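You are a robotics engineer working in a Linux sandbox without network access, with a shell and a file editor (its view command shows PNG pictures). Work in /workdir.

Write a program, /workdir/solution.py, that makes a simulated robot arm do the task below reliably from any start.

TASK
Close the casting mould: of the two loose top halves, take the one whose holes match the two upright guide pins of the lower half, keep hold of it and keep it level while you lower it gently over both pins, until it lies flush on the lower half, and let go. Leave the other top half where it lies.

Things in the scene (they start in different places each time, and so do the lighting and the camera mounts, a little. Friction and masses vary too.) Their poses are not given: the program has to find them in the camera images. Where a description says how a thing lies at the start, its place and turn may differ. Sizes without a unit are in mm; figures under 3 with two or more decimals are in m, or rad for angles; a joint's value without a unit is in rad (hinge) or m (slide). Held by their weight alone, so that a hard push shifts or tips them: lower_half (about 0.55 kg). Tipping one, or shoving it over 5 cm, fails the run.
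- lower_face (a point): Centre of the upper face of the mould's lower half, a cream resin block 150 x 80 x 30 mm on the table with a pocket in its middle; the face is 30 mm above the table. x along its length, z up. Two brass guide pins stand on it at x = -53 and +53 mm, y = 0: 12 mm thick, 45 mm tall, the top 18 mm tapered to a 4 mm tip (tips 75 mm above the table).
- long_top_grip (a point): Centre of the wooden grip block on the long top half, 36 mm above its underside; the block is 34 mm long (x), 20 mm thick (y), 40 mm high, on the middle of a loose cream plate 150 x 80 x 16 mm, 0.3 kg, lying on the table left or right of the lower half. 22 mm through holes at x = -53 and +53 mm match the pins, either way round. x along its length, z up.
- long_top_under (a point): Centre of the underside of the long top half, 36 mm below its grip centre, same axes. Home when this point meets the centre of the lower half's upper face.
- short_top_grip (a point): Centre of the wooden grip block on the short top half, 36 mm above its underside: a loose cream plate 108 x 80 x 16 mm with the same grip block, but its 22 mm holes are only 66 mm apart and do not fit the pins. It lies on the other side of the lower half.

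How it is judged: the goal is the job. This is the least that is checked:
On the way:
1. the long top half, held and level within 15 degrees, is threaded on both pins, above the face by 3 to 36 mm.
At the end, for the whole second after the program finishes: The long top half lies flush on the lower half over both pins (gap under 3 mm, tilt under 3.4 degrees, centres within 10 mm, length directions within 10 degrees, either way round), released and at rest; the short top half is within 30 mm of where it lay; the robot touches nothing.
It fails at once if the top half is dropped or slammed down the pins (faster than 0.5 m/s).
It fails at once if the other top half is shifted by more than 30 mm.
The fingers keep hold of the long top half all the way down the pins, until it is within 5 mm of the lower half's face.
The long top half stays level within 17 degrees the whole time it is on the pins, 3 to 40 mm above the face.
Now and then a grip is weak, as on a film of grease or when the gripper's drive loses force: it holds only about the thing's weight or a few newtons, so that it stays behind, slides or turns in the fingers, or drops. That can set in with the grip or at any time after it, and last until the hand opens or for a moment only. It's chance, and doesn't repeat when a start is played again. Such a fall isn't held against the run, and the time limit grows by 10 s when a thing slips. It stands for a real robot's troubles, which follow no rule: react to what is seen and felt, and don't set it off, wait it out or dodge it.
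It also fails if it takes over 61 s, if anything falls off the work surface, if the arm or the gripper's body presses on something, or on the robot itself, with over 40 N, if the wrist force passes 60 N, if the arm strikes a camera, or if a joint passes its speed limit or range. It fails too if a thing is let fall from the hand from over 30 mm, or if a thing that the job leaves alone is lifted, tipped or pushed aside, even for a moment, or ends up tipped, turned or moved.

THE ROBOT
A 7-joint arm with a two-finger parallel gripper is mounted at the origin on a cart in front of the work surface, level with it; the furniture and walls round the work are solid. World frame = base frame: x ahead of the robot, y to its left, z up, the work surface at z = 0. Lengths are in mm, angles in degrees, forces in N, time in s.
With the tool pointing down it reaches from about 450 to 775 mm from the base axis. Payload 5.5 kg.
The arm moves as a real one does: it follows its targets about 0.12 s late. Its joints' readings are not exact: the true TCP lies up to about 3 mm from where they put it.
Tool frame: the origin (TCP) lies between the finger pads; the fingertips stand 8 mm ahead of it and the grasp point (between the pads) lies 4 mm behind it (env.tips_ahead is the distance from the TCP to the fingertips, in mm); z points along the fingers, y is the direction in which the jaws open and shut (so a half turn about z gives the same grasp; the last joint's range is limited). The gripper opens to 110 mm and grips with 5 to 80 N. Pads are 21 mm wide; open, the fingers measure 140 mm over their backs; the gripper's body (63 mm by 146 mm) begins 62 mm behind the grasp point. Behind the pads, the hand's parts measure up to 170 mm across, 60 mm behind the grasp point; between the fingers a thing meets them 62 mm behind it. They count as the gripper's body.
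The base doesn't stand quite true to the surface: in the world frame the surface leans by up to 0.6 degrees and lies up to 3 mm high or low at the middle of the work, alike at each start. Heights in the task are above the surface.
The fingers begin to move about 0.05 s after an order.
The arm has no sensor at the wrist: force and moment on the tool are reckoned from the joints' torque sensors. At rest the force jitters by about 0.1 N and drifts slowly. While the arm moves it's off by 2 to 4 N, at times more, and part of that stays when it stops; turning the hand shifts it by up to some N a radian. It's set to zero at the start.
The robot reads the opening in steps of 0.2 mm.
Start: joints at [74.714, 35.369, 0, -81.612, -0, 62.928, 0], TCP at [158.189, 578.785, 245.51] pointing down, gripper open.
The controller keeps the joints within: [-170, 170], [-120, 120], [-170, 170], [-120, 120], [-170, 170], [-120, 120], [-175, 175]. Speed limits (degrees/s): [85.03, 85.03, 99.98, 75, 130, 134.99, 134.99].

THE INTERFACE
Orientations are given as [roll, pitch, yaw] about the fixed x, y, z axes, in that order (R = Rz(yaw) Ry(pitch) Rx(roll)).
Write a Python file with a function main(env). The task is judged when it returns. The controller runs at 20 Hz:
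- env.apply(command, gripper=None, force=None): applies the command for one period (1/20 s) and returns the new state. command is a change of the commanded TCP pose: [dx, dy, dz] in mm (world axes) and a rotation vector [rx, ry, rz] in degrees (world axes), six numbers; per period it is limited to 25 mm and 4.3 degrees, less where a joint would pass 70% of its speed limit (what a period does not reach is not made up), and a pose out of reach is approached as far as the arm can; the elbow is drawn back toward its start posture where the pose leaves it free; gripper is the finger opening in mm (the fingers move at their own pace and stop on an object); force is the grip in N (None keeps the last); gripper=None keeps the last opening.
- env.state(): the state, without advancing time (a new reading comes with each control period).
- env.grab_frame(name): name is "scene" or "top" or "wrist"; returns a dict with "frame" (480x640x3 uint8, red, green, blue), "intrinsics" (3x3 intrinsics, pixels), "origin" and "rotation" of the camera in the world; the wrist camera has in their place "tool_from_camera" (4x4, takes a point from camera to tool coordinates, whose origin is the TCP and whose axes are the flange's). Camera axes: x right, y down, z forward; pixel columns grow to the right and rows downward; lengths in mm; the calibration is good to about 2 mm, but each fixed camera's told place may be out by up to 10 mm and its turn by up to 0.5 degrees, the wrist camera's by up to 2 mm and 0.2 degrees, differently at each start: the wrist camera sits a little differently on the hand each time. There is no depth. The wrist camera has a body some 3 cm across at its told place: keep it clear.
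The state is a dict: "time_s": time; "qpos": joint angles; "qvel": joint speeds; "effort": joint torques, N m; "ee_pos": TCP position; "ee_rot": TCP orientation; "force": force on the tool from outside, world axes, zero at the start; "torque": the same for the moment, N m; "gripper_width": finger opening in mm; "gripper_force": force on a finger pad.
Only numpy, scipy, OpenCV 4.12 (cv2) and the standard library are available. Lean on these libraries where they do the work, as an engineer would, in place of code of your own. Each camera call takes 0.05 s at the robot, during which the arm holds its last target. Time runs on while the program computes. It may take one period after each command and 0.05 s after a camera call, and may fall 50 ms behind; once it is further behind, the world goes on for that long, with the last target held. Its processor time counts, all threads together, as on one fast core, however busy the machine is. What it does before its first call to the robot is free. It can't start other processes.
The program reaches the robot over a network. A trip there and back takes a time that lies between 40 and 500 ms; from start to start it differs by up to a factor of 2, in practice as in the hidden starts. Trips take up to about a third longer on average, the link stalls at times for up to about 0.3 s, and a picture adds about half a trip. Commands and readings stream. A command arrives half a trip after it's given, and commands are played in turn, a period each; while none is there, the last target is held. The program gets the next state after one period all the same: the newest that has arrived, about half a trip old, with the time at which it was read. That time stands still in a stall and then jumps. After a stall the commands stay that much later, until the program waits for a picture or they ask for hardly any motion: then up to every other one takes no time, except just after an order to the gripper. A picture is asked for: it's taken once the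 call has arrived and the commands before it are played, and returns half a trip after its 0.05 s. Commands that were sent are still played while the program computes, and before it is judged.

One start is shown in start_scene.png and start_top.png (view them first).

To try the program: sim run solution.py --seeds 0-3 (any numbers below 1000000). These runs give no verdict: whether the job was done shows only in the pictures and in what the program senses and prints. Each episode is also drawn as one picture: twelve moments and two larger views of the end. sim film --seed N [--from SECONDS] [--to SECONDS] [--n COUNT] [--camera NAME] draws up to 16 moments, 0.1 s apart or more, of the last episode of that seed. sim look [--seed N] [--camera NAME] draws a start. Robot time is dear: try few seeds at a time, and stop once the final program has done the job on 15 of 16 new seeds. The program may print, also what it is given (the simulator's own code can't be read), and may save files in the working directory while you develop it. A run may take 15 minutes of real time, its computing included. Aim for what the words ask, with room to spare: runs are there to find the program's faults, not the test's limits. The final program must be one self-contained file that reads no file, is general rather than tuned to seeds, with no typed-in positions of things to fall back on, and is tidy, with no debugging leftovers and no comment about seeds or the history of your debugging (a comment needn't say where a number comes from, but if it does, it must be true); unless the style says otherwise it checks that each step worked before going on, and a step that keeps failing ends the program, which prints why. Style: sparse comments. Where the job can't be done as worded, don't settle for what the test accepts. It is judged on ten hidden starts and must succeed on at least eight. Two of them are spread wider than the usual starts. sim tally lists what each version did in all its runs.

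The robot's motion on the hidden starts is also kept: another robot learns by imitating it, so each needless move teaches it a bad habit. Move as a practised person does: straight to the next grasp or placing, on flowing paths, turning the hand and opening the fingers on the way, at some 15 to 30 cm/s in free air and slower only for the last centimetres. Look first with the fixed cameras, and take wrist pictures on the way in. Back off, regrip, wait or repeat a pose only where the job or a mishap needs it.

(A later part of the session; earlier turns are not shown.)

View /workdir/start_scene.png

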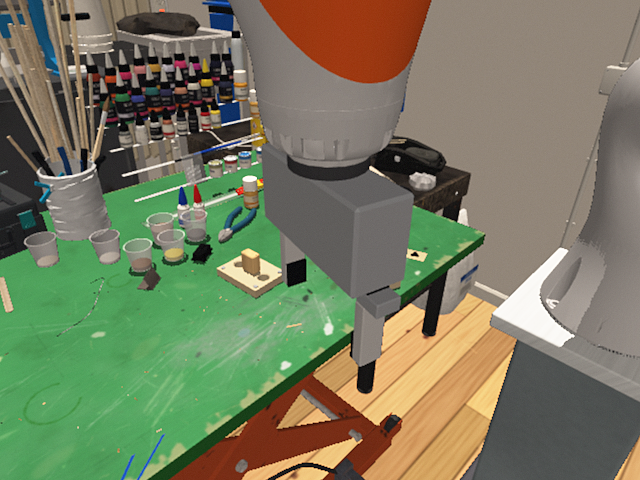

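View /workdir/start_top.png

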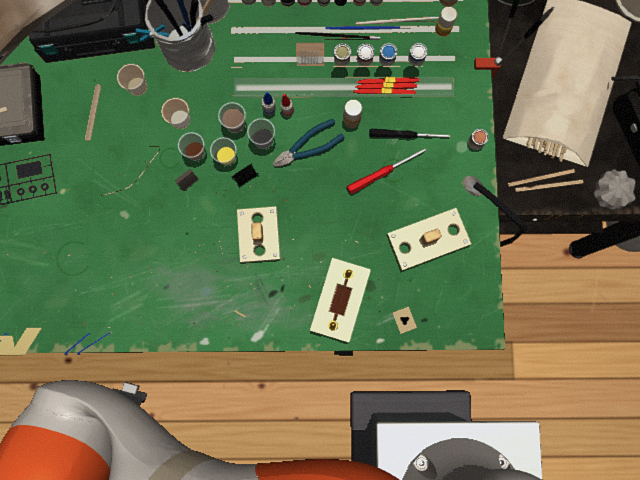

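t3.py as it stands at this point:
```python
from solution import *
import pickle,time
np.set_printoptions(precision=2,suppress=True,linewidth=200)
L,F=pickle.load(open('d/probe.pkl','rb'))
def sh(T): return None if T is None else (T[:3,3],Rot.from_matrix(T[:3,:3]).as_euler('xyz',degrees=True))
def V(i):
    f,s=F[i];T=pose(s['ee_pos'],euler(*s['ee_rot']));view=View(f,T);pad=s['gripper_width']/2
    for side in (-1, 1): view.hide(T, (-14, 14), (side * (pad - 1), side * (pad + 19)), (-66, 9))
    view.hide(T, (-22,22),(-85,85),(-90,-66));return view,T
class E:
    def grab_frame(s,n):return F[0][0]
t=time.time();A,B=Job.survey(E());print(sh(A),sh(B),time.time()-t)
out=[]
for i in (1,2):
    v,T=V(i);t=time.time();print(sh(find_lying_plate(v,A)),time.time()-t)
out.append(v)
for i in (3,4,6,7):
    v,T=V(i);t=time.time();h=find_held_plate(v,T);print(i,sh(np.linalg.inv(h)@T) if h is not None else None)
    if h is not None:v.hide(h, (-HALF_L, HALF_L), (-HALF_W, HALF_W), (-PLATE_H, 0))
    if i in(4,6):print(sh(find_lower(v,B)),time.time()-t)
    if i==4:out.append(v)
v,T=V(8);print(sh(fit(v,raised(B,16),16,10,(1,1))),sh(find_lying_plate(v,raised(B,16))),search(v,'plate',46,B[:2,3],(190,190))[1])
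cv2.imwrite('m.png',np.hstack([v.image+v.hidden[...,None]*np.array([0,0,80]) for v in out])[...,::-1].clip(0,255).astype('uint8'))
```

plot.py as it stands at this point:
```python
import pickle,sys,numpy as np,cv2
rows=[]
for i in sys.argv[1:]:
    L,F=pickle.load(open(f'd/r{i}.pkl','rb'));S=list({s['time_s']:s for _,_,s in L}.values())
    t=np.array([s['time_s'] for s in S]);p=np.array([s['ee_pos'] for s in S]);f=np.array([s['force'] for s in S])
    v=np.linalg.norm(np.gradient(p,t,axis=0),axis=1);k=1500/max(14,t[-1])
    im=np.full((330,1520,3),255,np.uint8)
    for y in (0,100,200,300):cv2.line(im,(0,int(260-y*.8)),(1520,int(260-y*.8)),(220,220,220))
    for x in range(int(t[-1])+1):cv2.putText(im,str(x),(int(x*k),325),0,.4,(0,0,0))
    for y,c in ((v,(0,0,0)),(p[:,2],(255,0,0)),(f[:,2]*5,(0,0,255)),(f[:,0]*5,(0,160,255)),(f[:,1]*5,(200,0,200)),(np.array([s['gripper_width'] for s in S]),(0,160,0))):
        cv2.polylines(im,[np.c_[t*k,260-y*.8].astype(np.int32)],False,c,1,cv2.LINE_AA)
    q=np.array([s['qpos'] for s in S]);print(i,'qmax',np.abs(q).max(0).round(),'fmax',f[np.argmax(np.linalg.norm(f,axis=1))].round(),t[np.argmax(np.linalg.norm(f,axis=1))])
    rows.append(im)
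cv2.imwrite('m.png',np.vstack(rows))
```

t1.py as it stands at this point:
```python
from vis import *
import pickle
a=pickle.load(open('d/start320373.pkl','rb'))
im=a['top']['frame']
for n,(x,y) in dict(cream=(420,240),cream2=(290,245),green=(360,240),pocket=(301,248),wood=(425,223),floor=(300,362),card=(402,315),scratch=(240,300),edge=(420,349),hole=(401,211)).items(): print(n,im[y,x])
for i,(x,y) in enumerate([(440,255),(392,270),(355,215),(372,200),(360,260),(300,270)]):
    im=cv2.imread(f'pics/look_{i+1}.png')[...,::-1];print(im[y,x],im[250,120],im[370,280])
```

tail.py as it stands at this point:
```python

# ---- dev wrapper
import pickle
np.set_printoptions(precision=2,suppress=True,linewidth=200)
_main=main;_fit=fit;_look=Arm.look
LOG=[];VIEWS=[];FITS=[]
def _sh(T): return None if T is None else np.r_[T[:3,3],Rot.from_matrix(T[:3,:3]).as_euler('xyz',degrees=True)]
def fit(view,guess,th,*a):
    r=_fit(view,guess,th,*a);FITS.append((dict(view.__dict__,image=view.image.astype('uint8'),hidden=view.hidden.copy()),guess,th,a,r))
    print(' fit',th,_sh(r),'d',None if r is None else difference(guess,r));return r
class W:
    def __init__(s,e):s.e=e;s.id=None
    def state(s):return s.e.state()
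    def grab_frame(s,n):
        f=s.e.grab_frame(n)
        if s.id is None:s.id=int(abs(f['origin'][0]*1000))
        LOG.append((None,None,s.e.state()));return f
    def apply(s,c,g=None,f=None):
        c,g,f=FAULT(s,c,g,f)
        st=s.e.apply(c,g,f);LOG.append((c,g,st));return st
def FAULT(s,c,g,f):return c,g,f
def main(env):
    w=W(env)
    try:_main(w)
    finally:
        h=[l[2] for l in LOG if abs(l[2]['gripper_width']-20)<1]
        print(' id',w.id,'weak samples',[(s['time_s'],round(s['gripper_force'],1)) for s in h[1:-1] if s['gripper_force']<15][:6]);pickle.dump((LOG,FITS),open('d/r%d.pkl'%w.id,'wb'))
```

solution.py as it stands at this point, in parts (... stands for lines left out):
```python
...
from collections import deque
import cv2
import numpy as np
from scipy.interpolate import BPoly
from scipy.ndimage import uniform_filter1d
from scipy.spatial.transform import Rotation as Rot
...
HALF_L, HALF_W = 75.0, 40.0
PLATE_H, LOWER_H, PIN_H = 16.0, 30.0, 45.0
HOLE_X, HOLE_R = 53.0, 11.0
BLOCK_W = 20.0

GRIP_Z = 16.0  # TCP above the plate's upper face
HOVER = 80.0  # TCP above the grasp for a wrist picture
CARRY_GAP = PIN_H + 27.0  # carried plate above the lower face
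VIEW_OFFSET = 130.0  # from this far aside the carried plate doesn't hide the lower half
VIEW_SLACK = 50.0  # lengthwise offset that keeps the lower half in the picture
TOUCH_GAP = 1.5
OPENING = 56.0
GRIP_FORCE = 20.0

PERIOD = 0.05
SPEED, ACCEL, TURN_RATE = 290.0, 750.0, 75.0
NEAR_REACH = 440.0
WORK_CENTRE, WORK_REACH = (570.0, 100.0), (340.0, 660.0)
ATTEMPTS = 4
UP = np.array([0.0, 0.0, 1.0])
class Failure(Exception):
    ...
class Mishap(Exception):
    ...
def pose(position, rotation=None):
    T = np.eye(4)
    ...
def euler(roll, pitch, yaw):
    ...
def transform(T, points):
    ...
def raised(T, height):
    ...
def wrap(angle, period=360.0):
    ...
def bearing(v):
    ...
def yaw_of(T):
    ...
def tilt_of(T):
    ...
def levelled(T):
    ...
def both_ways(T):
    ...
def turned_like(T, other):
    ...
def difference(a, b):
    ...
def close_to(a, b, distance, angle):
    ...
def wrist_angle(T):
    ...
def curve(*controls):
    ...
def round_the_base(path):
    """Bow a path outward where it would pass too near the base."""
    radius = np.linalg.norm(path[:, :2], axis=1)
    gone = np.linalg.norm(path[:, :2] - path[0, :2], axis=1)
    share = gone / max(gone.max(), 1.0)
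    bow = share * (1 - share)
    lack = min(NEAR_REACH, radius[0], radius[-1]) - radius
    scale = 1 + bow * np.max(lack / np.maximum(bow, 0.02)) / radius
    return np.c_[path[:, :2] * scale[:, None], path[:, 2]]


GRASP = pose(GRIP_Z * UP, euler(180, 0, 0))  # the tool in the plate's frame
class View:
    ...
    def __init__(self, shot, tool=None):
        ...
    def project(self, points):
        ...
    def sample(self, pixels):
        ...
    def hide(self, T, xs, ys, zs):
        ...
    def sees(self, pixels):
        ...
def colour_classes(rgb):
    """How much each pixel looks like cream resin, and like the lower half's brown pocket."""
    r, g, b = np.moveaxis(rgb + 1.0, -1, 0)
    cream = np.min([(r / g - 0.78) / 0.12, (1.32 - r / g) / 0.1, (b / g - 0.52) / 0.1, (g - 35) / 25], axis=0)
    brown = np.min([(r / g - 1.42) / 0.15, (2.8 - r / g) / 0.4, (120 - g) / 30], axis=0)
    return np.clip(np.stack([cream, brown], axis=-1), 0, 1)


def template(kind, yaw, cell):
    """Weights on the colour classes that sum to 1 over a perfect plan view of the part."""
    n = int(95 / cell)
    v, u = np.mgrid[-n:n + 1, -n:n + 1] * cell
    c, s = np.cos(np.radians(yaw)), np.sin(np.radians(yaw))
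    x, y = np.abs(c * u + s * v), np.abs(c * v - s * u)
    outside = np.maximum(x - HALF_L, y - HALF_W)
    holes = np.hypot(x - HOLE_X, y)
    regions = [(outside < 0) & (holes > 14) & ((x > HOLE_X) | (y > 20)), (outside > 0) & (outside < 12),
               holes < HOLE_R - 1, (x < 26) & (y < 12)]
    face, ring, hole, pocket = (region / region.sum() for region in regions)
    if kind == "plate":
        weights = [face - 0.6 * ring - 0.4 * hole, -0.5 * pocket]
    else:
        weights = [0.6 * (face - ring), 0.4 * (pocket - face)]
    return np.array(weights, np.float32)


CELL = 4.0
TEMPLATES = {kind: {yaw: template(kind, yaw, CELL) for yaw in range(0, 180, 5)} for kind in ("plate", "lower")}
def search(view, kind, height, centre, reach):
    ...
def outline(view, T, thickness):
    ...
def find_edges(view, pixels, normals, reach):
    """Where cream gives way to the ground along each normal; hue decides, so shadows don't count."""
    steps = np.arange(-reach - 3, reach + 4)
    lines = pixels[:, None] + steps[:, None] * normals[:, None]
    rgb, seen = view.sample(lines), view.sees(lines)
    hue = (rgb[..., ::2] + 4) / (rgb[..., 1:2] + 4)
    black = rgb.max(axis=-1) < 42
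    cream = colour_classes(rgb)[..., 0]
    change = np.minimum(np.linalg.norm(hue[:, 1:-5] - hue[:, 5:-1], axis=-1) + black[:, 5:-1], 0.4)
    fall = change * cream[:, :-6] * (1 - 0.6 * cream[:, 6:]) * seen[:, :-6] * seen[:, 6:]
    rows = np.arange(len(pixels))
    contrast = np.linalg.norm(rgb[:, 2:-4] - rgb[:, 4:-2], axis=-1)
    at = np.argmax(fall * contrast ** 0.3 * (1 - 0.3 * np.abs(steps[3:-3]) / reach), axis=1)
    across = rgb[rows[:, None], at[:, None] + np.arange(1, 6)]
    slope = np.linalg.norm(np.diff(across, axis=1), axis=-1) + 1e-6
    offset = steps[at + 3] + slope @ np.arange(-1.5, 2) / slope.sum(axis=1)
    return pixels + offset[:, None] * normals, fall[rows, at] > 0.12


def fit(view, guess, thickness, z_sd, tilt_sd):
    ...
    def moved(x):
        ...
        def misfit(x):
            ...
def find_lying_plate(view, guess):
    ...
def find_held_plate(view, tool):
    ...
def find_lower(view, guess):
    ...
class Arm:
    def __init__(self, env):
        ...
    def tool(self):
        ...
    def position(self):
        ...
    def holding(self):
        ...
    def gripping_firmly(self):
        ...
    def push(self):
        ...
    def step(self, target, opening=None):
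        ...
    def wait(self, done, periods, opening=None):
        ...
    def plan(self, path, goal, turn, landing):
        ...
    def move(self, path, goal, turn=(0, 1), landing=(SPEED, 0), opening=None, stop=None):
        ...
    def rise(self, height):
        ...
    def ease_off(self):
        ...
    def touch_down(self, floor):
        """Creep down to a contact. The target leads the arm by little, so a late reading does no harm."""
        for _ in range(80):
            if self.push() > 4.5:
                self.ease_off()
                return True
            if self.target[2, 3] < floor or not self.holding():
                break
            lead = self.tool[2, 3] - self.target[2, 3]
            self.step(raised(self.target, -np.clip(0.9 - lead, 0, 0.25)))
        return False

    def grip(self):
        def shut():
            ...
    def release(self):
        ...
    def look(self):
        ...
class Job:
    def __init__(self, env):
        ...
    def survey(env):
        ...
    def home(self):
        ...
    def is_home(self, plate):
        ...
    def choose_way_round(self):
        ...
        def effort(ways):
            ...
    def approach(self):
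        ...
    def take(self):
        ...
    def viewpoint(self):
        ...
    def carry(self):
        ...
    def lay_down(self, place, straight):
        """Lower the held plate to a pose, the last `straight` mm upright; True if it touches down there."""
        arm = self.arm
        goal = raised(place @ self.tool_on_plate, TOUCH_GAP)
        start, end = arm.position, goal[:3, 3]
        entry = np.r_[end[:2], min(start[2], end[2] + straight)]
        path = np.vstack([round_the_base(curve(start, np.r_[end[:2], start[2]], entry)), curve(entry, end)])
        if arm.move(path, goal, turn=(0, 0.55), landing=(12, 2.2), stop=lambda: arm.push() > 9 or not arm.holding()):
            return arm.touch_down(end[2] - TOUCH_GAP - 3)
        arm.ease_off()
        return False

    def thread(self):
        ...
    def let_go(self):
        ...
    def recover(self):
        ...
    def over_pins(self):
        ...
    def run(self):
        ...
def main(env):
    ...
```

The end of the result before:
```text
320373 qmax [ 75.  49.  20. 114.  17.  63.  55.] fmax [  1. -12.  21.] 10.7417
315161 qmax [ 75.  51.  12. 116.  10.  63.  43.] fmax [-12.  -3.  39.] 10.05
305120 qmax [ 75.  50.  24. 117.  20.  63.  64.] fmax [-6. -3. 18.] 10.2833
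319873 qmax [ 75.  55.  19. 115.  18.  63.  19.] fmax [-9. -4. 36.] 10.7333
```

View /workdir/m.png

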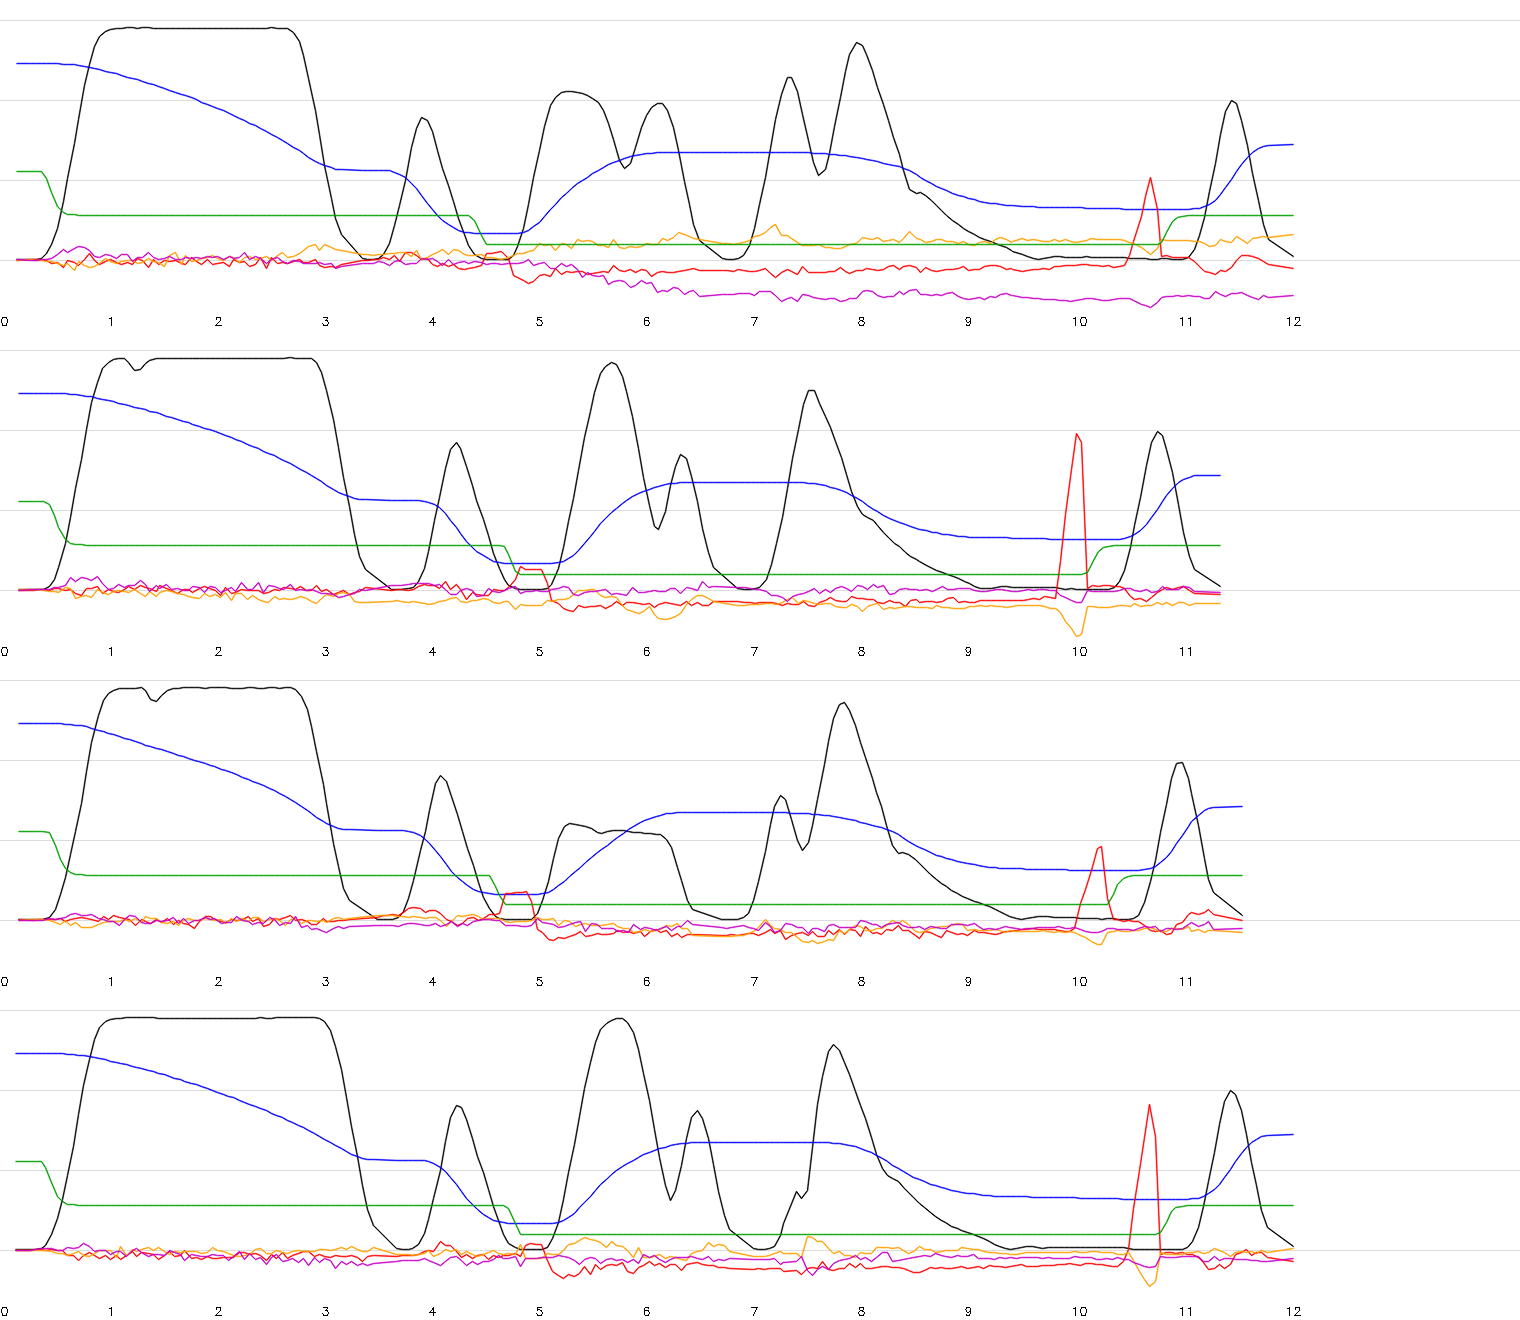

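```bash
cd /workdir; cat > ed.py <<'E'
s=open('solution.py').read()
def rep(a,b):
    global s
    assert s.count(a)==1,a
    s=s.replace(a,b);open('solution.py','w').write(s)
E
python3 - <<'E'
from ed import *
rep("np.max(lack / np.maximum(bow, 0.02))","np.max(lack / np.maximum(bow, 0.02), initial=0)")
rep("TOUCH_GAP = 1.5","TOUCH_GAP = 0.8")
rep("GRIP_FORCE = 20.0","GRIP_FORCE = 15.0")
rep("self.push() > 4.5","self.push() > 2.8")
rep("np.clip(0.9 - lead, 0, 0.25)","np.clip(0.55 - lead, 0, 0.15)")
rep("landing=(12, 2.2)","landing=(8, 3)")
rep("(1.32 - r / g) / 0.1, (b / g - 0.52) / 0.1","(1.4 - r / g) / 0.1, (b / g - 0.47) / 0.1")
rep("Where cream gives way to the ground along each normal; hue decides, so shadows don't count.","Where cream gives way to the ground along each normal; a change of hue outweighs a shadow's edge.")
rep('''    black = rgb.max(axis=-1) < 42
''','''    light = np.log(rgb.sum(axis=-1) + 12)
''')
rep('''axis=-1) + black[:, 5:-1], 0.4)
''','''axis=-1), 0.4)
    change += np.minimum(0.5 * np.abs(light[:, 1:-5] - light[:, 5:-1]), 0.12)
''')
rep("(1 - 0.6 * cream[:, 6:])","(1 - 0.5 * cream[:, 6:])")
rep("fall[rows, at] > 0.12","(fall[rows, at] > 0.06) & seen[:, reach + 3]")
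E
python3 t3.py
cat > refit.py <<'E'
from solution import *
import pickle,glob
np.set_printoptions(precision=2,suppress=True,linewidth=200)
rng=np.random.default_rng(0);n=bad=none=0
for fn in sorted(glob.glob('d/r*.pkl')):
    for k,(d,g,th,a,r) in enumerate(pickle.load(open(fn,'rb'))[1]):
        if r is None or k<2:continue
        v=View.__new__(View);v.__dict__.update(d);v.image=v.image.astype('f4')
        for j in range(12):
            sc=np.array([4,4,3,3]) if a[1][1]<5 else np.array([4,1.5,4,.5])
            e=rng.uniform(-1,1,4)*sc*1.3
            q=fit(v,r@pose(e[:3],euler(0,0,e[3])),th,*a);n+=1
            if q is None:none+=1;print(fn,k,'None',e)
            elif not close_to(q,r,.7,.6):bad+=1;print(fn,k,difference(r,q),e)
print(n,none,bad)
E
python3 refit.py
for s in $(seq 100 129); do sim look --seed $s --camera top; done > looks.txt
cat > t4.py <<'E'
from solution import *
import pickle
a=pickle.load(open('d/start320373.pkl','rb'))['top']
orb=cv2.SIFT_create();k0,d0=orb.detectAndCompute(a['frame'][:350,:500],None)
for l in open('looks.txt'):
    im=cv2.imread(l.split()[-1])[...,::-1].copy()
    k,d=orb.detectAndCompute(im[:370,:520],None);m=cv2.BFMatcher(crossCheck=True).match(d,d0)
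    H,_=cv2.estimateAffinePartial2D(np.float32([k[x.queryIdx].pt for x in m]),np.float32([k0[x.trainIdx].pt for x in m]))
    v=View(dict(a,frame=cv2.warpAffine(im,H,(640,480))));P=[]
    for k,h in (('plate',16),('lower',30)):
        T,sc=search(v,k,h,WORK_CENTRE,WORK_REACH);f=fit(v,T,h,.1,(.1,.1));P.append(T)
        print(k,round(sc,2),T[:2,3],round(np.hypot(*T[:2,3])),round(wrap(yaw_of(T),180)),f is not None,end=' | ')
    print((np.linalg.inv(P[1])@P[0])[:2,3].round())
E
python3 t4.py
```

```text
(array([549.98,  61.5 ,  16.  ]), array([ 0.  ,  0.  , 55.19])) (array([502.8 , 308.58,  30.  ]), array([  0.  ,   0.  , 157.39])) 0.07919502258300781
(array([545.92,  60.59,  16.63]), array([ 0.01, -0.02, 55.05])) 0.010911226272583008
(array([545.86,  62.09,  16.97]), array([ 0.  , -0.01, 55.08])) 0.010754108428955078
3 (array([ 1.54,  0.17, 15.19]), array([-180.  ,    0.06,   -0.01]))
4 (array([ 1.79,  0.31, 14.26]), array([180.  ,   0.95,   0.15]))
(array([497.85, 309.8 ,  31.93]), array([ -0.01,  -0.01, 156.91])) 0.009564399719238281
6 (array([ 1.54,  0.1 , 15.23]), array([-180.  ,    0.03,    0.  ]))
(array([498.43, 312.75,  31.96]), array([ -0.  ,  -0.  , 157.33])) 0.0093231201171875
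7 (array([ 1.48,  0.08, 15.44]), array([-180.  ,   -0.17,   -0.02]))
(array([499.93, 308.09,  50.98]), array([ -0.25,  -0.04, 155.08])) (array([499.94, 308.12,  51.  ]), array([ -0.01,  -0.  , 155.09])) 0.7896914482116699
192 0 0
plate 0.87 [518. 368.] 635 -35 True | lower 0.6 [522. 124.] 537 -20 True | [  87. -228.]
plate 0.82 [478.  28.] 479 50 True | lower 0.9 [558. 272.] 621 5 True | [-101. -236.]
plate 0.83 [562.  56.] 565 -20 True | lower 0.85 [394. 240.] 461 -10 True | [-197.  152.]
plate 0.81 [434. 452.] 627 30 True | lower 0.9 [426. 268.] 503 15 True | [ 55. 176.]
plate 0.8 [398. 412.] 573 60 True | lower 0.88 [518. 172.] 546 -20 True | [ 195. -184.]
plate 0.81 [538.  72.] 543 -85 True | lower 0.94 [554. 312.] 636 0 True | [ -16. -240.]
plate 0.76 [446. 508.] 676 15 True | lower 0.91 [470. 160.] 496 0 True | [-24. 348.]
plate 0.83 [558.   4.] 558 -50 True | lower 0.89 [438. 164.] 468 10 True | [  90. -178.]
plate 0.86 [450.   8.] 450 60 True | lower 0.89 [482. 200.] 522 -5 True | [ 15. 194.]
plate 0.84 [398. 344.] 526 -30 True | lower 0.88 [418. 116.] 434 -10 True | [  59. -221.]
plate 0.82 [554. 328.] 644 40 True | lower 0.94 [510. 164.] 536 0 True | [ 44. 164.]
plate 0.81 [518. 492.] 714 0 True | lower 0.87 [418.  92.] 428 5 True | [134. 390.]
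plate 0.81 [546. 316.] 631 -85 True | lower 0.88 [494. 136.] 512 -25 True | [  29. -185.]
plate 0.87 [566. 104.] 575 60 True | lower 0.93 [474. 296.] 559 5 True | [  75. -199.]
plate 0.83 [566. 356.] 669 -70 True | lower 0.89 [418. 120.] 435 10 True | [187. 207.]
plate 0.84 [434.  56.] 438 -30 True | lower 0.94 [478. 248.] 539 15 True | [ -92. -174.]
plate 0.8 [486. -16.] 486 15 True | lower 0.89 [570. 348.] 668 20 True | [-203. -313.]
plate 0.86 [526.  72.] 531 30 True | lower 0.89 [446. 252.] 512 -5 True | [-95. 172.]
plate 0.85 [558.  56.] 561 60 True | lower 0.91 [510. 332.] 609 -15 True | [-118.  254.]
plate 0.85 [474. 420.] 633 -70 True | lower 0.92 [530. 136.] 547 -15 True | [ 128. -260.]
plate 0.85 [426. 500.] 657 55 True | lower 0.94 [470. 152.] 494 5 True | [-14. 351.]
plate 0.83 [470. 104.] 481 -70 True | lower 0.84 [502. 264.] 567 5 True | [ -46. -157.]
plate 0.81 [434. 436.] 615 15 True | lower 0.54 [510. 276.] 580 -15 True | [ 115. -135.]
plate 0.77 [526.  44.] 528 60 True | lower 0.91 [418. 168.] 450 -15 True | [-136.   92.]
plate 0.88 [498. 376.] 624 -70 True | lower 0.88 [510. 140.] 529 10 True | [ 29. 234.]
plate 0.93 [474.  72.] 479 -80 True | lower 0.59 [546. 308.] 627 -15 True | [  8. 247.]
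plate 0.81 [478. 436.] 647 -35 True | lower 0.91 [414. 232.] 475 20 True | [130. 170.]
plate 0.83 [466. 500.] 683 55 True | lower 0.84 [494. 260.] 558 20 True | [ 56. 235.]
plate 0.8 [490. 528.] 720 -50 True | lower 0.9 [426. 224.] 481 -5 True | [ -37. -308.]
plate 0.84 [434.  32.] 435 -50 True | lower 0.9 [510. 236.] 562 20 True | [-141. -166.]
```

```bash
cd /workdir; cat > t5.py <<'E'
from solution import *
import pickle
np.set_printoptions(precision=2,suppress=True,linewidth=200)
a=pickle.load(open('d/start320373.pkl','rb'))['top']
for l in open('looks.txt'):
    v=View(dict(a,frame=cv2.imread(l.split()[-1])[...,::-1].copy()))
    for k,h in (('plate',16),('lower',30)):
        v.hidden[:]=0
        T,sc=search(v,k,h,WORK_CENTRE,WORK_REACH);v.hide(T,(-80,80),(-45,45),(0,1));s2=search(v,k,h,WORK_CENTRE,WORK_REACH)[1]
        c=v.sample(v.project(transform(T,[(x,0,40*(k=='plate')) for x in range(-8,9,2)]))[None]).mean((0,1))
        print(k,round(sc,2),round(s2,2),c.round(),round(c[0]/c[1],2),end=' | ')
    print()
E
python3 t5.py
```

```text
plate 0.86 0.61 [227. 185. 122.] 1.23 | lower 0.62 0.53 [110.  77.  50.] 1.42 | 
plate 0.83 0.59 [238. 205. 142.] 1.16 | lower 0.93 0.55 [94. 50. 34.] 1.87 | 
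plate 0.85 0.61 [231. 190. 134.] 1.21 | lower 0.85 0.55 [103.  67.  47.] 1.55 | 
plate 0.85 0.64 [234. 235. 175.] 1.0 | lower 0.94 0.53 [104.  58.  38.] 1.81 | 
plate 0.79 0.65 [228. 187. 126.] 1.22 | lower 0.9 0.51 [115.  64.  41.] 1.8 | 
plate 0.85 0.63 [233. 214. 151.] 1.09 | lower 0.95 0.6 [90. 50. 33.] 1.8 | 
plate 0.77 0.62 [174. 127.  86.] 1.37 | lower 0.93 0.52 [100.  56.  36.] 1.78 | 
plate 0.79 0.6 [205. 183. 123.] 1.12 | lower 0.9 0.52 [90. 46. 29.] 1.95 | 
plate 0.87 0.62 [208. 165. 107.] 1.26 | lower 0.9 0.52 [84. 45. 29.] 1.87 | 
plate 0.84 0.67 [234. 198. 136.] 1.18 | lower 0.9 0.51 [87. 49. 33.] 1.76 | 
plate 0.81 0.63 [211. 158. 107.] 1.33 | lower 0.95 0.56 [85. 46. 29.] 1.84 | 
plate 0.82 0.61 [248. 212. 144.] 1.17 | lower 0.86 0.55 [64. 38. 25.] 1.69 | 
plate 0.77 0.59 [219. 160. 108.] 1.37 | lower 0.92 0.57 [91. 50. 33.] 1.82 | 
plate 0.83 0.62 [222. 193. 133.] 1.15 | lower 0.93 0.53 [107.  66.  45.] 1.62 | 
plate 0.88 0.66 [214. 210. 139.] 1.02 | lower 0.92 0.53 [99. 52. 33.] 1.91 | 
plate 0.85 0.63 [214. 190. 128.] 1.13 | lower 0.97 0.49 [90. 50. 32.] 1.82 | 
plate 0.86 0.59 [216. 194. 132.] 1.11 | lower 0.88 0.53 [119.  75.  50.] 1.58 | 
plate 0.86 0.61 [229. 183. 125.] 1.25 | lower 0.9 0.56 [99. 55. 37.] 1.79 | 
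plate 0.82 0.63 [210. 166. 110.] 1.26 | lower 0.96 0.55 [99. 53. 34.] 1.87 | 
plate 0.82 0.61 [237. 205. 145.] 1.16 | lower 0.92 0.53 [95. 52. 35.] 1.84 | 
plate 0.84 0.64 [230. 213. 147.] 1.08 | lower 0.92 0.55 [112.  60.  39.] 1.86 | 
plate 0.8 0.62 [212. 169. 121.] 1.26 | lower 0.87 0.54 [115.  74.  49.] 1.56 | 
plate 0.85 0.61 [219. 169. 117.] 1.29 | lower 0.55 0.52 [96. 69. 45.] 1.39 | 
plate 0.8 0.63 [226. 176. 117.] 1.29 | lower 0.94 0.54 [80. 44. 30.] 1.8 | 
plate 0.9 0.65 [244. 208. 143.] 1.17 | lower 0.92 0.57 [103.  58.  37.] 1.78 | 
plate 0.95 0.63 [208. 186. 121.] 1.12 | lower 0.64 0.53 [98. 68. 43.] 1.45 | 
plate 0.84 0.6 [205. 160. 106.] 1.28 | lower 0.91 0.54 [98. 52. 33.] 1.9 | 
plate 0.86 0.67 [226. 179. 124.] 1.26 | lower 0.83 0.54 [82. 53. 35.] 1.56 | 
plate 0.82 0.63 [220. 175. 117.] 1.26 | lower 0.91 0.53 [104.  61.  41.] 1.71 | 
plate 0.83 0.64 [217. 172. 115.] 1.27 | lower 0.91 0.52 [95. 49. 31.] 1.92 |
```

```bash
cd /workdir; python3 - <<'E'
from ed import *
rep("(r / g - 1.42) / 0.15, (2.8 - r / g) / 0.4, (120 - g) / 30","(r / g - 1.12) / 0.2, (2.8 - r / g) / 0.4, (120 - g) / 30")
rep("(x < 26) & (y < 12)]","(x < 26) & (y < 12), (x < 26) & (np.abs(y - 29) < 8)]")
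rep("face, ring, hole, pocket =","face, ring, hole, pocket, flank =")
rep("-0.5 * pocket]","0.35 * (flank - pocket)]")
rep("0.4 * (pocket - face)","0.4 * (pocket - flank)")
E
python3 t5.py | awk '{print $2,$3,$(NF-7),$(NF-6),$(NF-5)}' | column -c 200
cat > fault_push.py <<'E'
_td=Arm.touch_down
def td(self,floor):
    r=_td(self,floor);print('contact above floor+3',self.tool[2,3]-floor-3);o=[]
    for i in range(40):
        self.step(raised(self.target,-.06));o.append(self.loads[-1])
        if o[-1]>38:break
    print(np.array(o));return r
Arm.touch_down=td
E
cat solution.py tail.py fault_push.py > devf.py; sim run devf.py --seeds 122
cat solution.py tail.py > dev.py; sim run dev.py --seeds 4-9
```

```text
seed 122: ran (12.4 s, 0.08 s of it while the program computed)
  peaks (forces smoothed over 0.04 s; joint_speed as a share of its limit): {'wrist_N': 35.07, 'joint_speed': 0.36}
  printed:
     fit 16.0 [417.8  431.41  16.     0.     0.    16.68] d [-0.2   3.41 -0.    0.    0.    1.68]
     fit 30.0 [496.06 273.6   29.99  -0.     0.01 166.41] d [ 2.06  1.6  -0.01  0.   -0.01  1.41]
     fit 16.0 [428.62 436.99  15.89   0.    -0.01  16.34] d [ 0.82 -0.41 -0.11  0.01 -0.01  1.34]
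     fit 16.0 [488.57 417.81 117.69  -0.     0.07 166.22] d [-0.26  0.52 -0.2  -0.02 -0.07 -0.18]
     fit 30.0 [505.43 280.47  29.21  -0.01  -0.01 166.09] d [-1.45  1.28 -0.68  0.01  0.01 -0.32]
    contact above floor+3 -0.01819921192733176
    [11.3  11.32  4.46  3.81  3.81  5.81  6.18  6.87  8.78 10.77 13.04 15.32 16.29 17.89 19.86 21.2  23.57 26.06 25.79 28.52 30.44 32.59 34.09 30.85 31.06 32.54 30.5  32.67 34.14 35.92 31.37 34.19 30.89
     33.99 32.4  33.2  32.55 33.8  34.09 32.54]
     fit 16.0 [506.76 280.64  46.19  -0.37  -0.48 166.13] d [1.32 0.17 0.98 0.47 0.38 0.04]
    The mould is closed.
     id 292177 weak samples [(3.4, 15.0), (3.45, 15.0), (3.5, 15.0), (3.5083, 15.0), (3.5083, 15.0), (3.65, 15.0)]
seed 122 drawn, picture: /workdir/pics/film_8_122.png
1 run
seed 4: ran (12.69 s, 0.08 s of it while the program computed)
  peaks (forces smoothed over 0.04 s; joint_speed as a share of its limit): {'wrist_N': 9.68, 'joint_speed': 0.51}
  printed:
     fit 16.0 [442.82  41.82  15.99  -0.     0.    61.9 ] d [ 0.82 -2.18 -0.01 -0.   -0.    1.9 ]
     fit 30.0 [546.28 206.3   30.     0.     0.   160.36] d [ 4.28 -1.7  -0.   -0.   -0.    0.36]
     fit 16.0 [454.13  38.39  15.     0.    -0.01  61.96] d [ 1.31 -1.44 -0.99  0.01 -0.01  1.96]
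     fit 16.0 [486.86  90.76 116.74  -0.    -0.01 160.42] d [ 0.18  0.63 -0.26  0.01  0.01  0.06]
     fit 30.0 [557.26 204.45  29.31  -0.01  -0.   160.34] d [-0.34  1.58  0.31  0.01 -0.   -0.02]
     fit 16.0 [557.42 204.67  45.13  -0.23  -0.03 160.34] d [ 0.16  0.22 -0.18  0.23 -0.05  0.  ]
    The mould is closed.
     id 318143 weak samples [(4.75, 15.0), (4.8083, 15.0), (4.8583, 15.0), (4.9083, 15.0), (4.95, 15.0), (5.0, 15.0)]
seed 5: ran (10.77 s, 0.1 s of it while the program computed)
  peaks (forces smoothed over 0.04 s; joint_speed as a share of its limit): {'wrist_N': 9.86, 'joint_speed': 0.34}
  printed:
     fit 16.0 [471.73 503.04  16.     0.     0.01  57.88] d [ 1.73  3.04 -0.   -0.01  0.01 -2.12]
     fit 30.0 [598.3  165.55  30.     0.    -0.   169.76] d [ 8.3  -2.45 -0.   -0.    0.   -0.24]
     fit 16.0 [473.53 506.4   16.05   0.    -0.02  57.68] d [-0.2  -2.64  0.06  0.02 -0.01 -2.32]
     fit 16.0 [573.63 305.98 118.11  -0.     0.22 169.66] d [-0.37  0.25  0.05 -0.04 -0.22 -0.1 ]
     fit 30.0 [598.52 167.75  29.41  -0.    -0.02 169.6 ] d [-1.58 -1.16 -0.65  0.01  0.01 -0.16]
     fit 16.0 [599.72 167.65  46.38   0.02  -0.57 169.63] d [ 1.21 -0.1   0.97  0.08  0.57  0.03]
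    The mould is closed.
     id 293988 weak samples [(3.6833, 15.0), (3.6833, 15.0), (3.8, 15.0), (3.85, 15.0), (3.9, 15.0), (3.95, 15.0)]
seed 6: ran (11.07 s, 0.09 s of it while the program computed)
  peaks (forces smoothed over 0.04 s; joint_speed as a share of its limit): {'wrist_N': 19.29, 'joint_speed': 0.61}
  printed:
     fit 16.0 [523.16 441.73  16.     0.     0.01  39.31] d [ 1.16  1.73 -0.   -0.01  0.01 -0.69]
     fit 30.0 [439.77 189.75  30.     0.     0.01 174.52] d [ 1.77  1.75 -0.   -0.   -0.01 -0.48]
     fit 16.0 [524.58 445.34  18.34   0.01  -0.01  38.65] d [-0.58  1.61  2.34  0.02 -0.   -1.35]
     fit 16.0 [482.93 320.07 120.14   0.     0.02 174.51] d [-0.15  0.14 -0.2  -0.   -0.02 -0.01]
     fit 30.0 [439.26 195.17  31.57  -0.01  -0.   173.85] d [-1.93  1.81 -0.77  0.01 -0.   -0.67]
     fit 16.0 [440.19 195.29  48.92  -0.08  -0.63 173.81] d [ 0.93  0.12  1.36  0.15  0.62 -0.04]
    The mould is closed.
     id 300020 weak samples [(4.25, 15.0), (4.2917, 15.0), (4.3417, 15.0), (4.4, 15.0), (4.45, 15.0), (4.4917, 15.0)]
seed 7: ran (12.58 s, 0.09 s of it while the program computed)
  peaks (forces smoothed over 0.04 s; joint_speed as a share of its limit): {'wrist_N': 7.41, 'joint_speed': 0.41}
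  printed:
     fit 16.0 [589.59  26.96  16.    -0.    -0.01 124.69] d [ 3.59 -1.04 -0.    0.01  0.01 -0.31]
     fit 30.0 [424.04 295.95  30.    -0.     0.   167.67] d [ 2.04 -0.05 -0.    0.   -0.   -2.33]
     fit 16.0 [587.55  28.63  16.66  -0.     0.   123.95] d [-0.04 -0.33  0.66 -0.   -0.   -1.05]
     fit 16.0 [443.22 161.08 118.21   0.    -0.12 167.74] d [ 0.18  1.17 -0.39  0.02  0.11  0.07]
     fit 30.0 [424.62 297.46  32.4    0.     0.01 166.9 ] d [ 2.62 -0.16  1.74 -0.   -0.01 -0.77]
     fit 16.0 [424.6  297.66  47.76  -0.15  -0.18 166.92] d [-0.02  0.2  -0.64  0.19  0.14  0.02]
    The mould is closed.
     id 315463 weak samples [(4.825, 15.0), (4.8667, 15.0), (4.925, 15.0), (4.975, 15.0), (5.025, 15.0), (5.075, 15.0)]
seed 8: ran (12.02 s, 0.07 s of it while the program computed)
  peaks (forces smoothed over 0.04 s; joint_speed as a share of its limit): {'wrist_N': 14.17, 'joint_speed': 0.44}
  printed:
     fit 16.0 [501.03 346.68  16.    -0.     0.    -2.12] d [ 3.03 -1.32 -0.   -0.    0.   -2.12]
     fit 30.0 [416.61 209.08  30.    -0.01  -0.    13.11] d [ 2.61  1.08 -0.   -0.01 -0.   -1.89]
     fit 16.0 [501.48 353.28  17.4   -0.    -0.    -2.47] d [-1.55  0.6   1.4  -0.   -0.   -2.47]
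     fit 16.0 [ 435.66  354.85  118.71    0.      0.15 -167.05] d [-0.55  1.26 -0.6   0.04 -0.16 -0.16]
     fit 30.0 [ 415.92  216.76   31.28   -0.      0.01 -167.27] d [-1.14  1.08 -0.12  0.   -0.01 -0.38]
     fit 16.0 [ 416.79  216.92   47.74   -0.03   -0.3  -167.17] d [ 0.87  0.16  0.46 -0.04  0.3   0.1 ]
    The mould is closed.
     id 292749 weak samples [(4.45, 15.0), (4.5, 15.0), (4.5583, 15.0), (4.6, 15.0), (4.65, 15.0), (4.7, 15.0)]
seed 9: ran (10.47 s, 0.07 s of it while the program computed)
  peaks (forces smoothed over 0.04 s; joint_speed as a share of its limit): {'wrist_N': 12.75, 'joint_speed': 0.38}
  printed:
     fit 16.0 [504.91 477.71  16.    -0.     0.    90.04] d [ 2.91  1.71 -0.   -0.   -0.    0.04]
     fit 30.0 [552.87 129.33  29.99  -0.01  -0.    12.48] d [ 2.87 -2.67 -0.01 -0.01 -0.01  2.48]
     fit 16.0 [494.46 474.86  17.06   0.    -0.04  89.8 ] d [-0.45 -0.85  1.07  0.04  0.   -0.2 ]
     fit 16.0 [ 524.17  255.46  119.42   -0.      0.37 -167.58] d [-0.47 -0.23  0.36  0.08 -0.36 -0.06]
     fit 30.0 [ 541.46  126.84   30.08    0.02    0.02 -167.97] d [-0.96  0.36 -0.98 -0.01 -0.02 -0.44]
     fit 16.0 [ 542.81  127.14   47.64   -0.13   -0.45 -167.89] d [1.36 0.3  1.56 0.04 0.47 0.07]
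    The mould is closed.
     id 294121 weak samples [(3.8333, 15.0), (3.8833, 15.0), (3.9333, 15.0), (3.975, 15.0), (4.0333, 15.0), (4.0833, 15.0)]
seed 4 drawn, picture: /workdir/pics/film_14_4.png
seed 5 drawn, picture: /workdir/pics/film_14_5.png
seed 6 drawn, picture: /workdir/pics/film_14_6.png
seed 7 drawn, picture: /workdir/pics/film_14_7.png
seed 8 drawn, picture: /workdir/pics/film_14_8.png
seed 9 drawn, picture: /workdir/pics/film_14_9.png
6 run
bash: column: command not found
```

```bash
cd /workdir; python3 t5.py | sed 's/\[[^]]*\]//g' | paste - - ; sed -i "s/gripper_force'\]<15/gripper_force']<12/" tail.py
cat > t6.py <<'E'
from solution import *
import pickle,glob
np.set_printoptions(precision=2,suppress=True,linewidth=200)
for fn in sorted(glob.glob('d/r*.pkl')):
    L,F=pickle.load(open(fn,'rb'))
    if len(F)!=6:continue
    def rf(k,a):
        d,g,th,_,r=F[k];v=View.__new__(View);v.__dict__.update(d);v.image=v.image.astype('f4');return fit(v,g,th,*a)
    S=[l[2] for l in L if abs(l[2]['gripper_width']-20)<1][-30:];c=max(S,key=lambda s:s['force'][2])['ee_pos'][2]
    dz=(F[3][1]-F[3][4])[2,3]+16
    a,b=rf(4,(5,(.1,.1))),rf(4,(5,(1,1)))
    print(fn,'pred-contact',np.array([a[2,3],b[2,3]])+16+dz-c,'normal',np.degrees(b[:2,2]),'final-contact',round(F[5][4][2,3]+dz-c,2),np.degrees(F[5][4][:2,2]))
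E
python3 t6.py; python3 plot.py 318143 293988 315463 294121
```

View /workdir/m.png

```text
plate 0.86 0.6  1.23 | lower 0.92 0.54  1.42 | 	plate 0.78 0.59  1.16 | lower 0.94 0.62  1.87 | 
plate 0.82 0.59  1.21 | lower 0.93 0.57  1.55 | 	plate 0.81 0.61  1.0 | lower 0.95 0.57  1.81 | 
plate 0.78 0.6  1.22 | lower 0.9 0.53  1.8 | 	plate 0.8 0.61  1.09 | lower 0.96 0.64  1.8 | 
plate 0.68 0.58  1.37 | lower 0.93 0.62  1.78 | 	plate 0.73 0.56  1.12 | lower 0.9 0.58  1.95 | 
plate 0.8 0.59  1.26 | lower 0.92 0.59  1.87 | 	plate 0.81 0.63  1.18 | lower 0.9 0.54  1.76 | 
plate 0.77 0.64  1.33 | lower 0.96 0.63  1.84 | 	plate 0.81 0.54  1.17 | lower 0.87 0.58  1.69 | 
plate 0.73 0.55  1.37 | lower 0.93 0.62  1.82 | 	plate 0.8 0.61  1.15 | lower 0.95 0.56  1.62 | 
plate 0.82 0.64  1.02 | lower 0.92 0.59  1.91 | 	plate 0.82 0.63  1.13 | lower 0.97 0.52  1.82 | 
plate 0.86 0.58  1.11 | lower 0.91 0.53  1.58 | 	plate 0.81 0.61  1.25 | lower 0.91 0.61  1.79 | 
plate 0.75 0.59  1.26 | lower 0.96 0.63  1.87 | 	plate 0.77 0.57  1.16 | lower 0.93 0.58  1.84 | 
plate 0.82 0.62  1.08 | lower 0.93 0.57  1.86 | 	plate 0.78 0.61  1.26 | lower 0.94 0.56  1.56 | 
plate 0.82 0.59  1.29 | lower 0.92 0.55  1.39 | 	plate 0.72 0.57  1.29 | lower 0.94 0.62  1.8 | 
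plate 0.84 0.63  1.17 | lower 0.92 0.63  1.78 | 	plate 0.93 0.62  1.12 | lower 0.97 0.55  1.45 | 
plate 0.77 0.56  1.28 | lower 0.92 0.61  1.9 | 	plate 0.83 0.64  1.26 | lower 0.92 0.58  1.56 | 
plate 0.75 0.59  1.26 | lower 0.91 0.61  1.71 | 	plate 0.77 0.61  1.26 | lower 0.91 0.58  1.92 | 
d/r292177.pkl pred-contact [0.56 0.55] normal [ 0.07 -0.13] final-contact 1.54 [ 0.38 -0.47]
d/r292749.pkl pred-contact [0.44 0.42] normal [-0.2  -0.11] final-contact 0.89 [0.3  0.04]
d/r293988.pkl pred-contact [0.36 0.32] normal [ 0.15 -0.09] final-contact 1.33 [ 0.57 -0.08]
d/r294121.pkl pred-contact [-0.5  -0.33] normal [-0.59  0.55] final-contact 1.06 [ 0.47 -0.04]
d/r300020.pkl pred-contact [-0.26 -0.23] normal [-0.04 -0.38] final-contact 1.09 [ 0.62 -0.15]
d/r305120.pkl pred-contact [0.36 0.33] normal [ 0.03 -0.08] final-contact 0.61 [-0.13  0.13]
d/r315161.pkl pred-contact [0.71 0.62] normal [ 0.04 -0.13] final-contact 0.66 [-0.14  0.15]
d/r315463.pkl pred-contact [1.28 1.29] normal [-0.16  0.19] final-contact 0.63 [ 0.14 -0.19]
d/r318143.pkl pred-contact [0.67 0.67] normal [-0.12 -0.47] final-contact 0.49 [-0.05 -0.23]
d/r319873.pkl pred-contact [1.87 1.81] normal [ 0.02 -0.05] final-contact 0.78 [-0.04 -0.15]
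d/r320373.pkl pred-contact [1.51 1.47] normal [ 0.03 -0.08] final-contact 0.74 [ 0.   -0.26]
318143 qmax [ 75.  50.  24. 114.  20.  63.  63.] fmax [ 1.  3. 11.] 9.9917
293988 qmax [75. 63. 13. 82. 12. 63. 32.] fmax [ 1. -3. 10.] 8.225
315463 qmax [ 75.  53.  22. 109.  20.  63.  50.] fmax [-3. -6. 10.] 9.95
294121 qmax [75. 62. 14. 94. 13. 63. 46.] fmax [-6. -4. 12.] 7.9333
```

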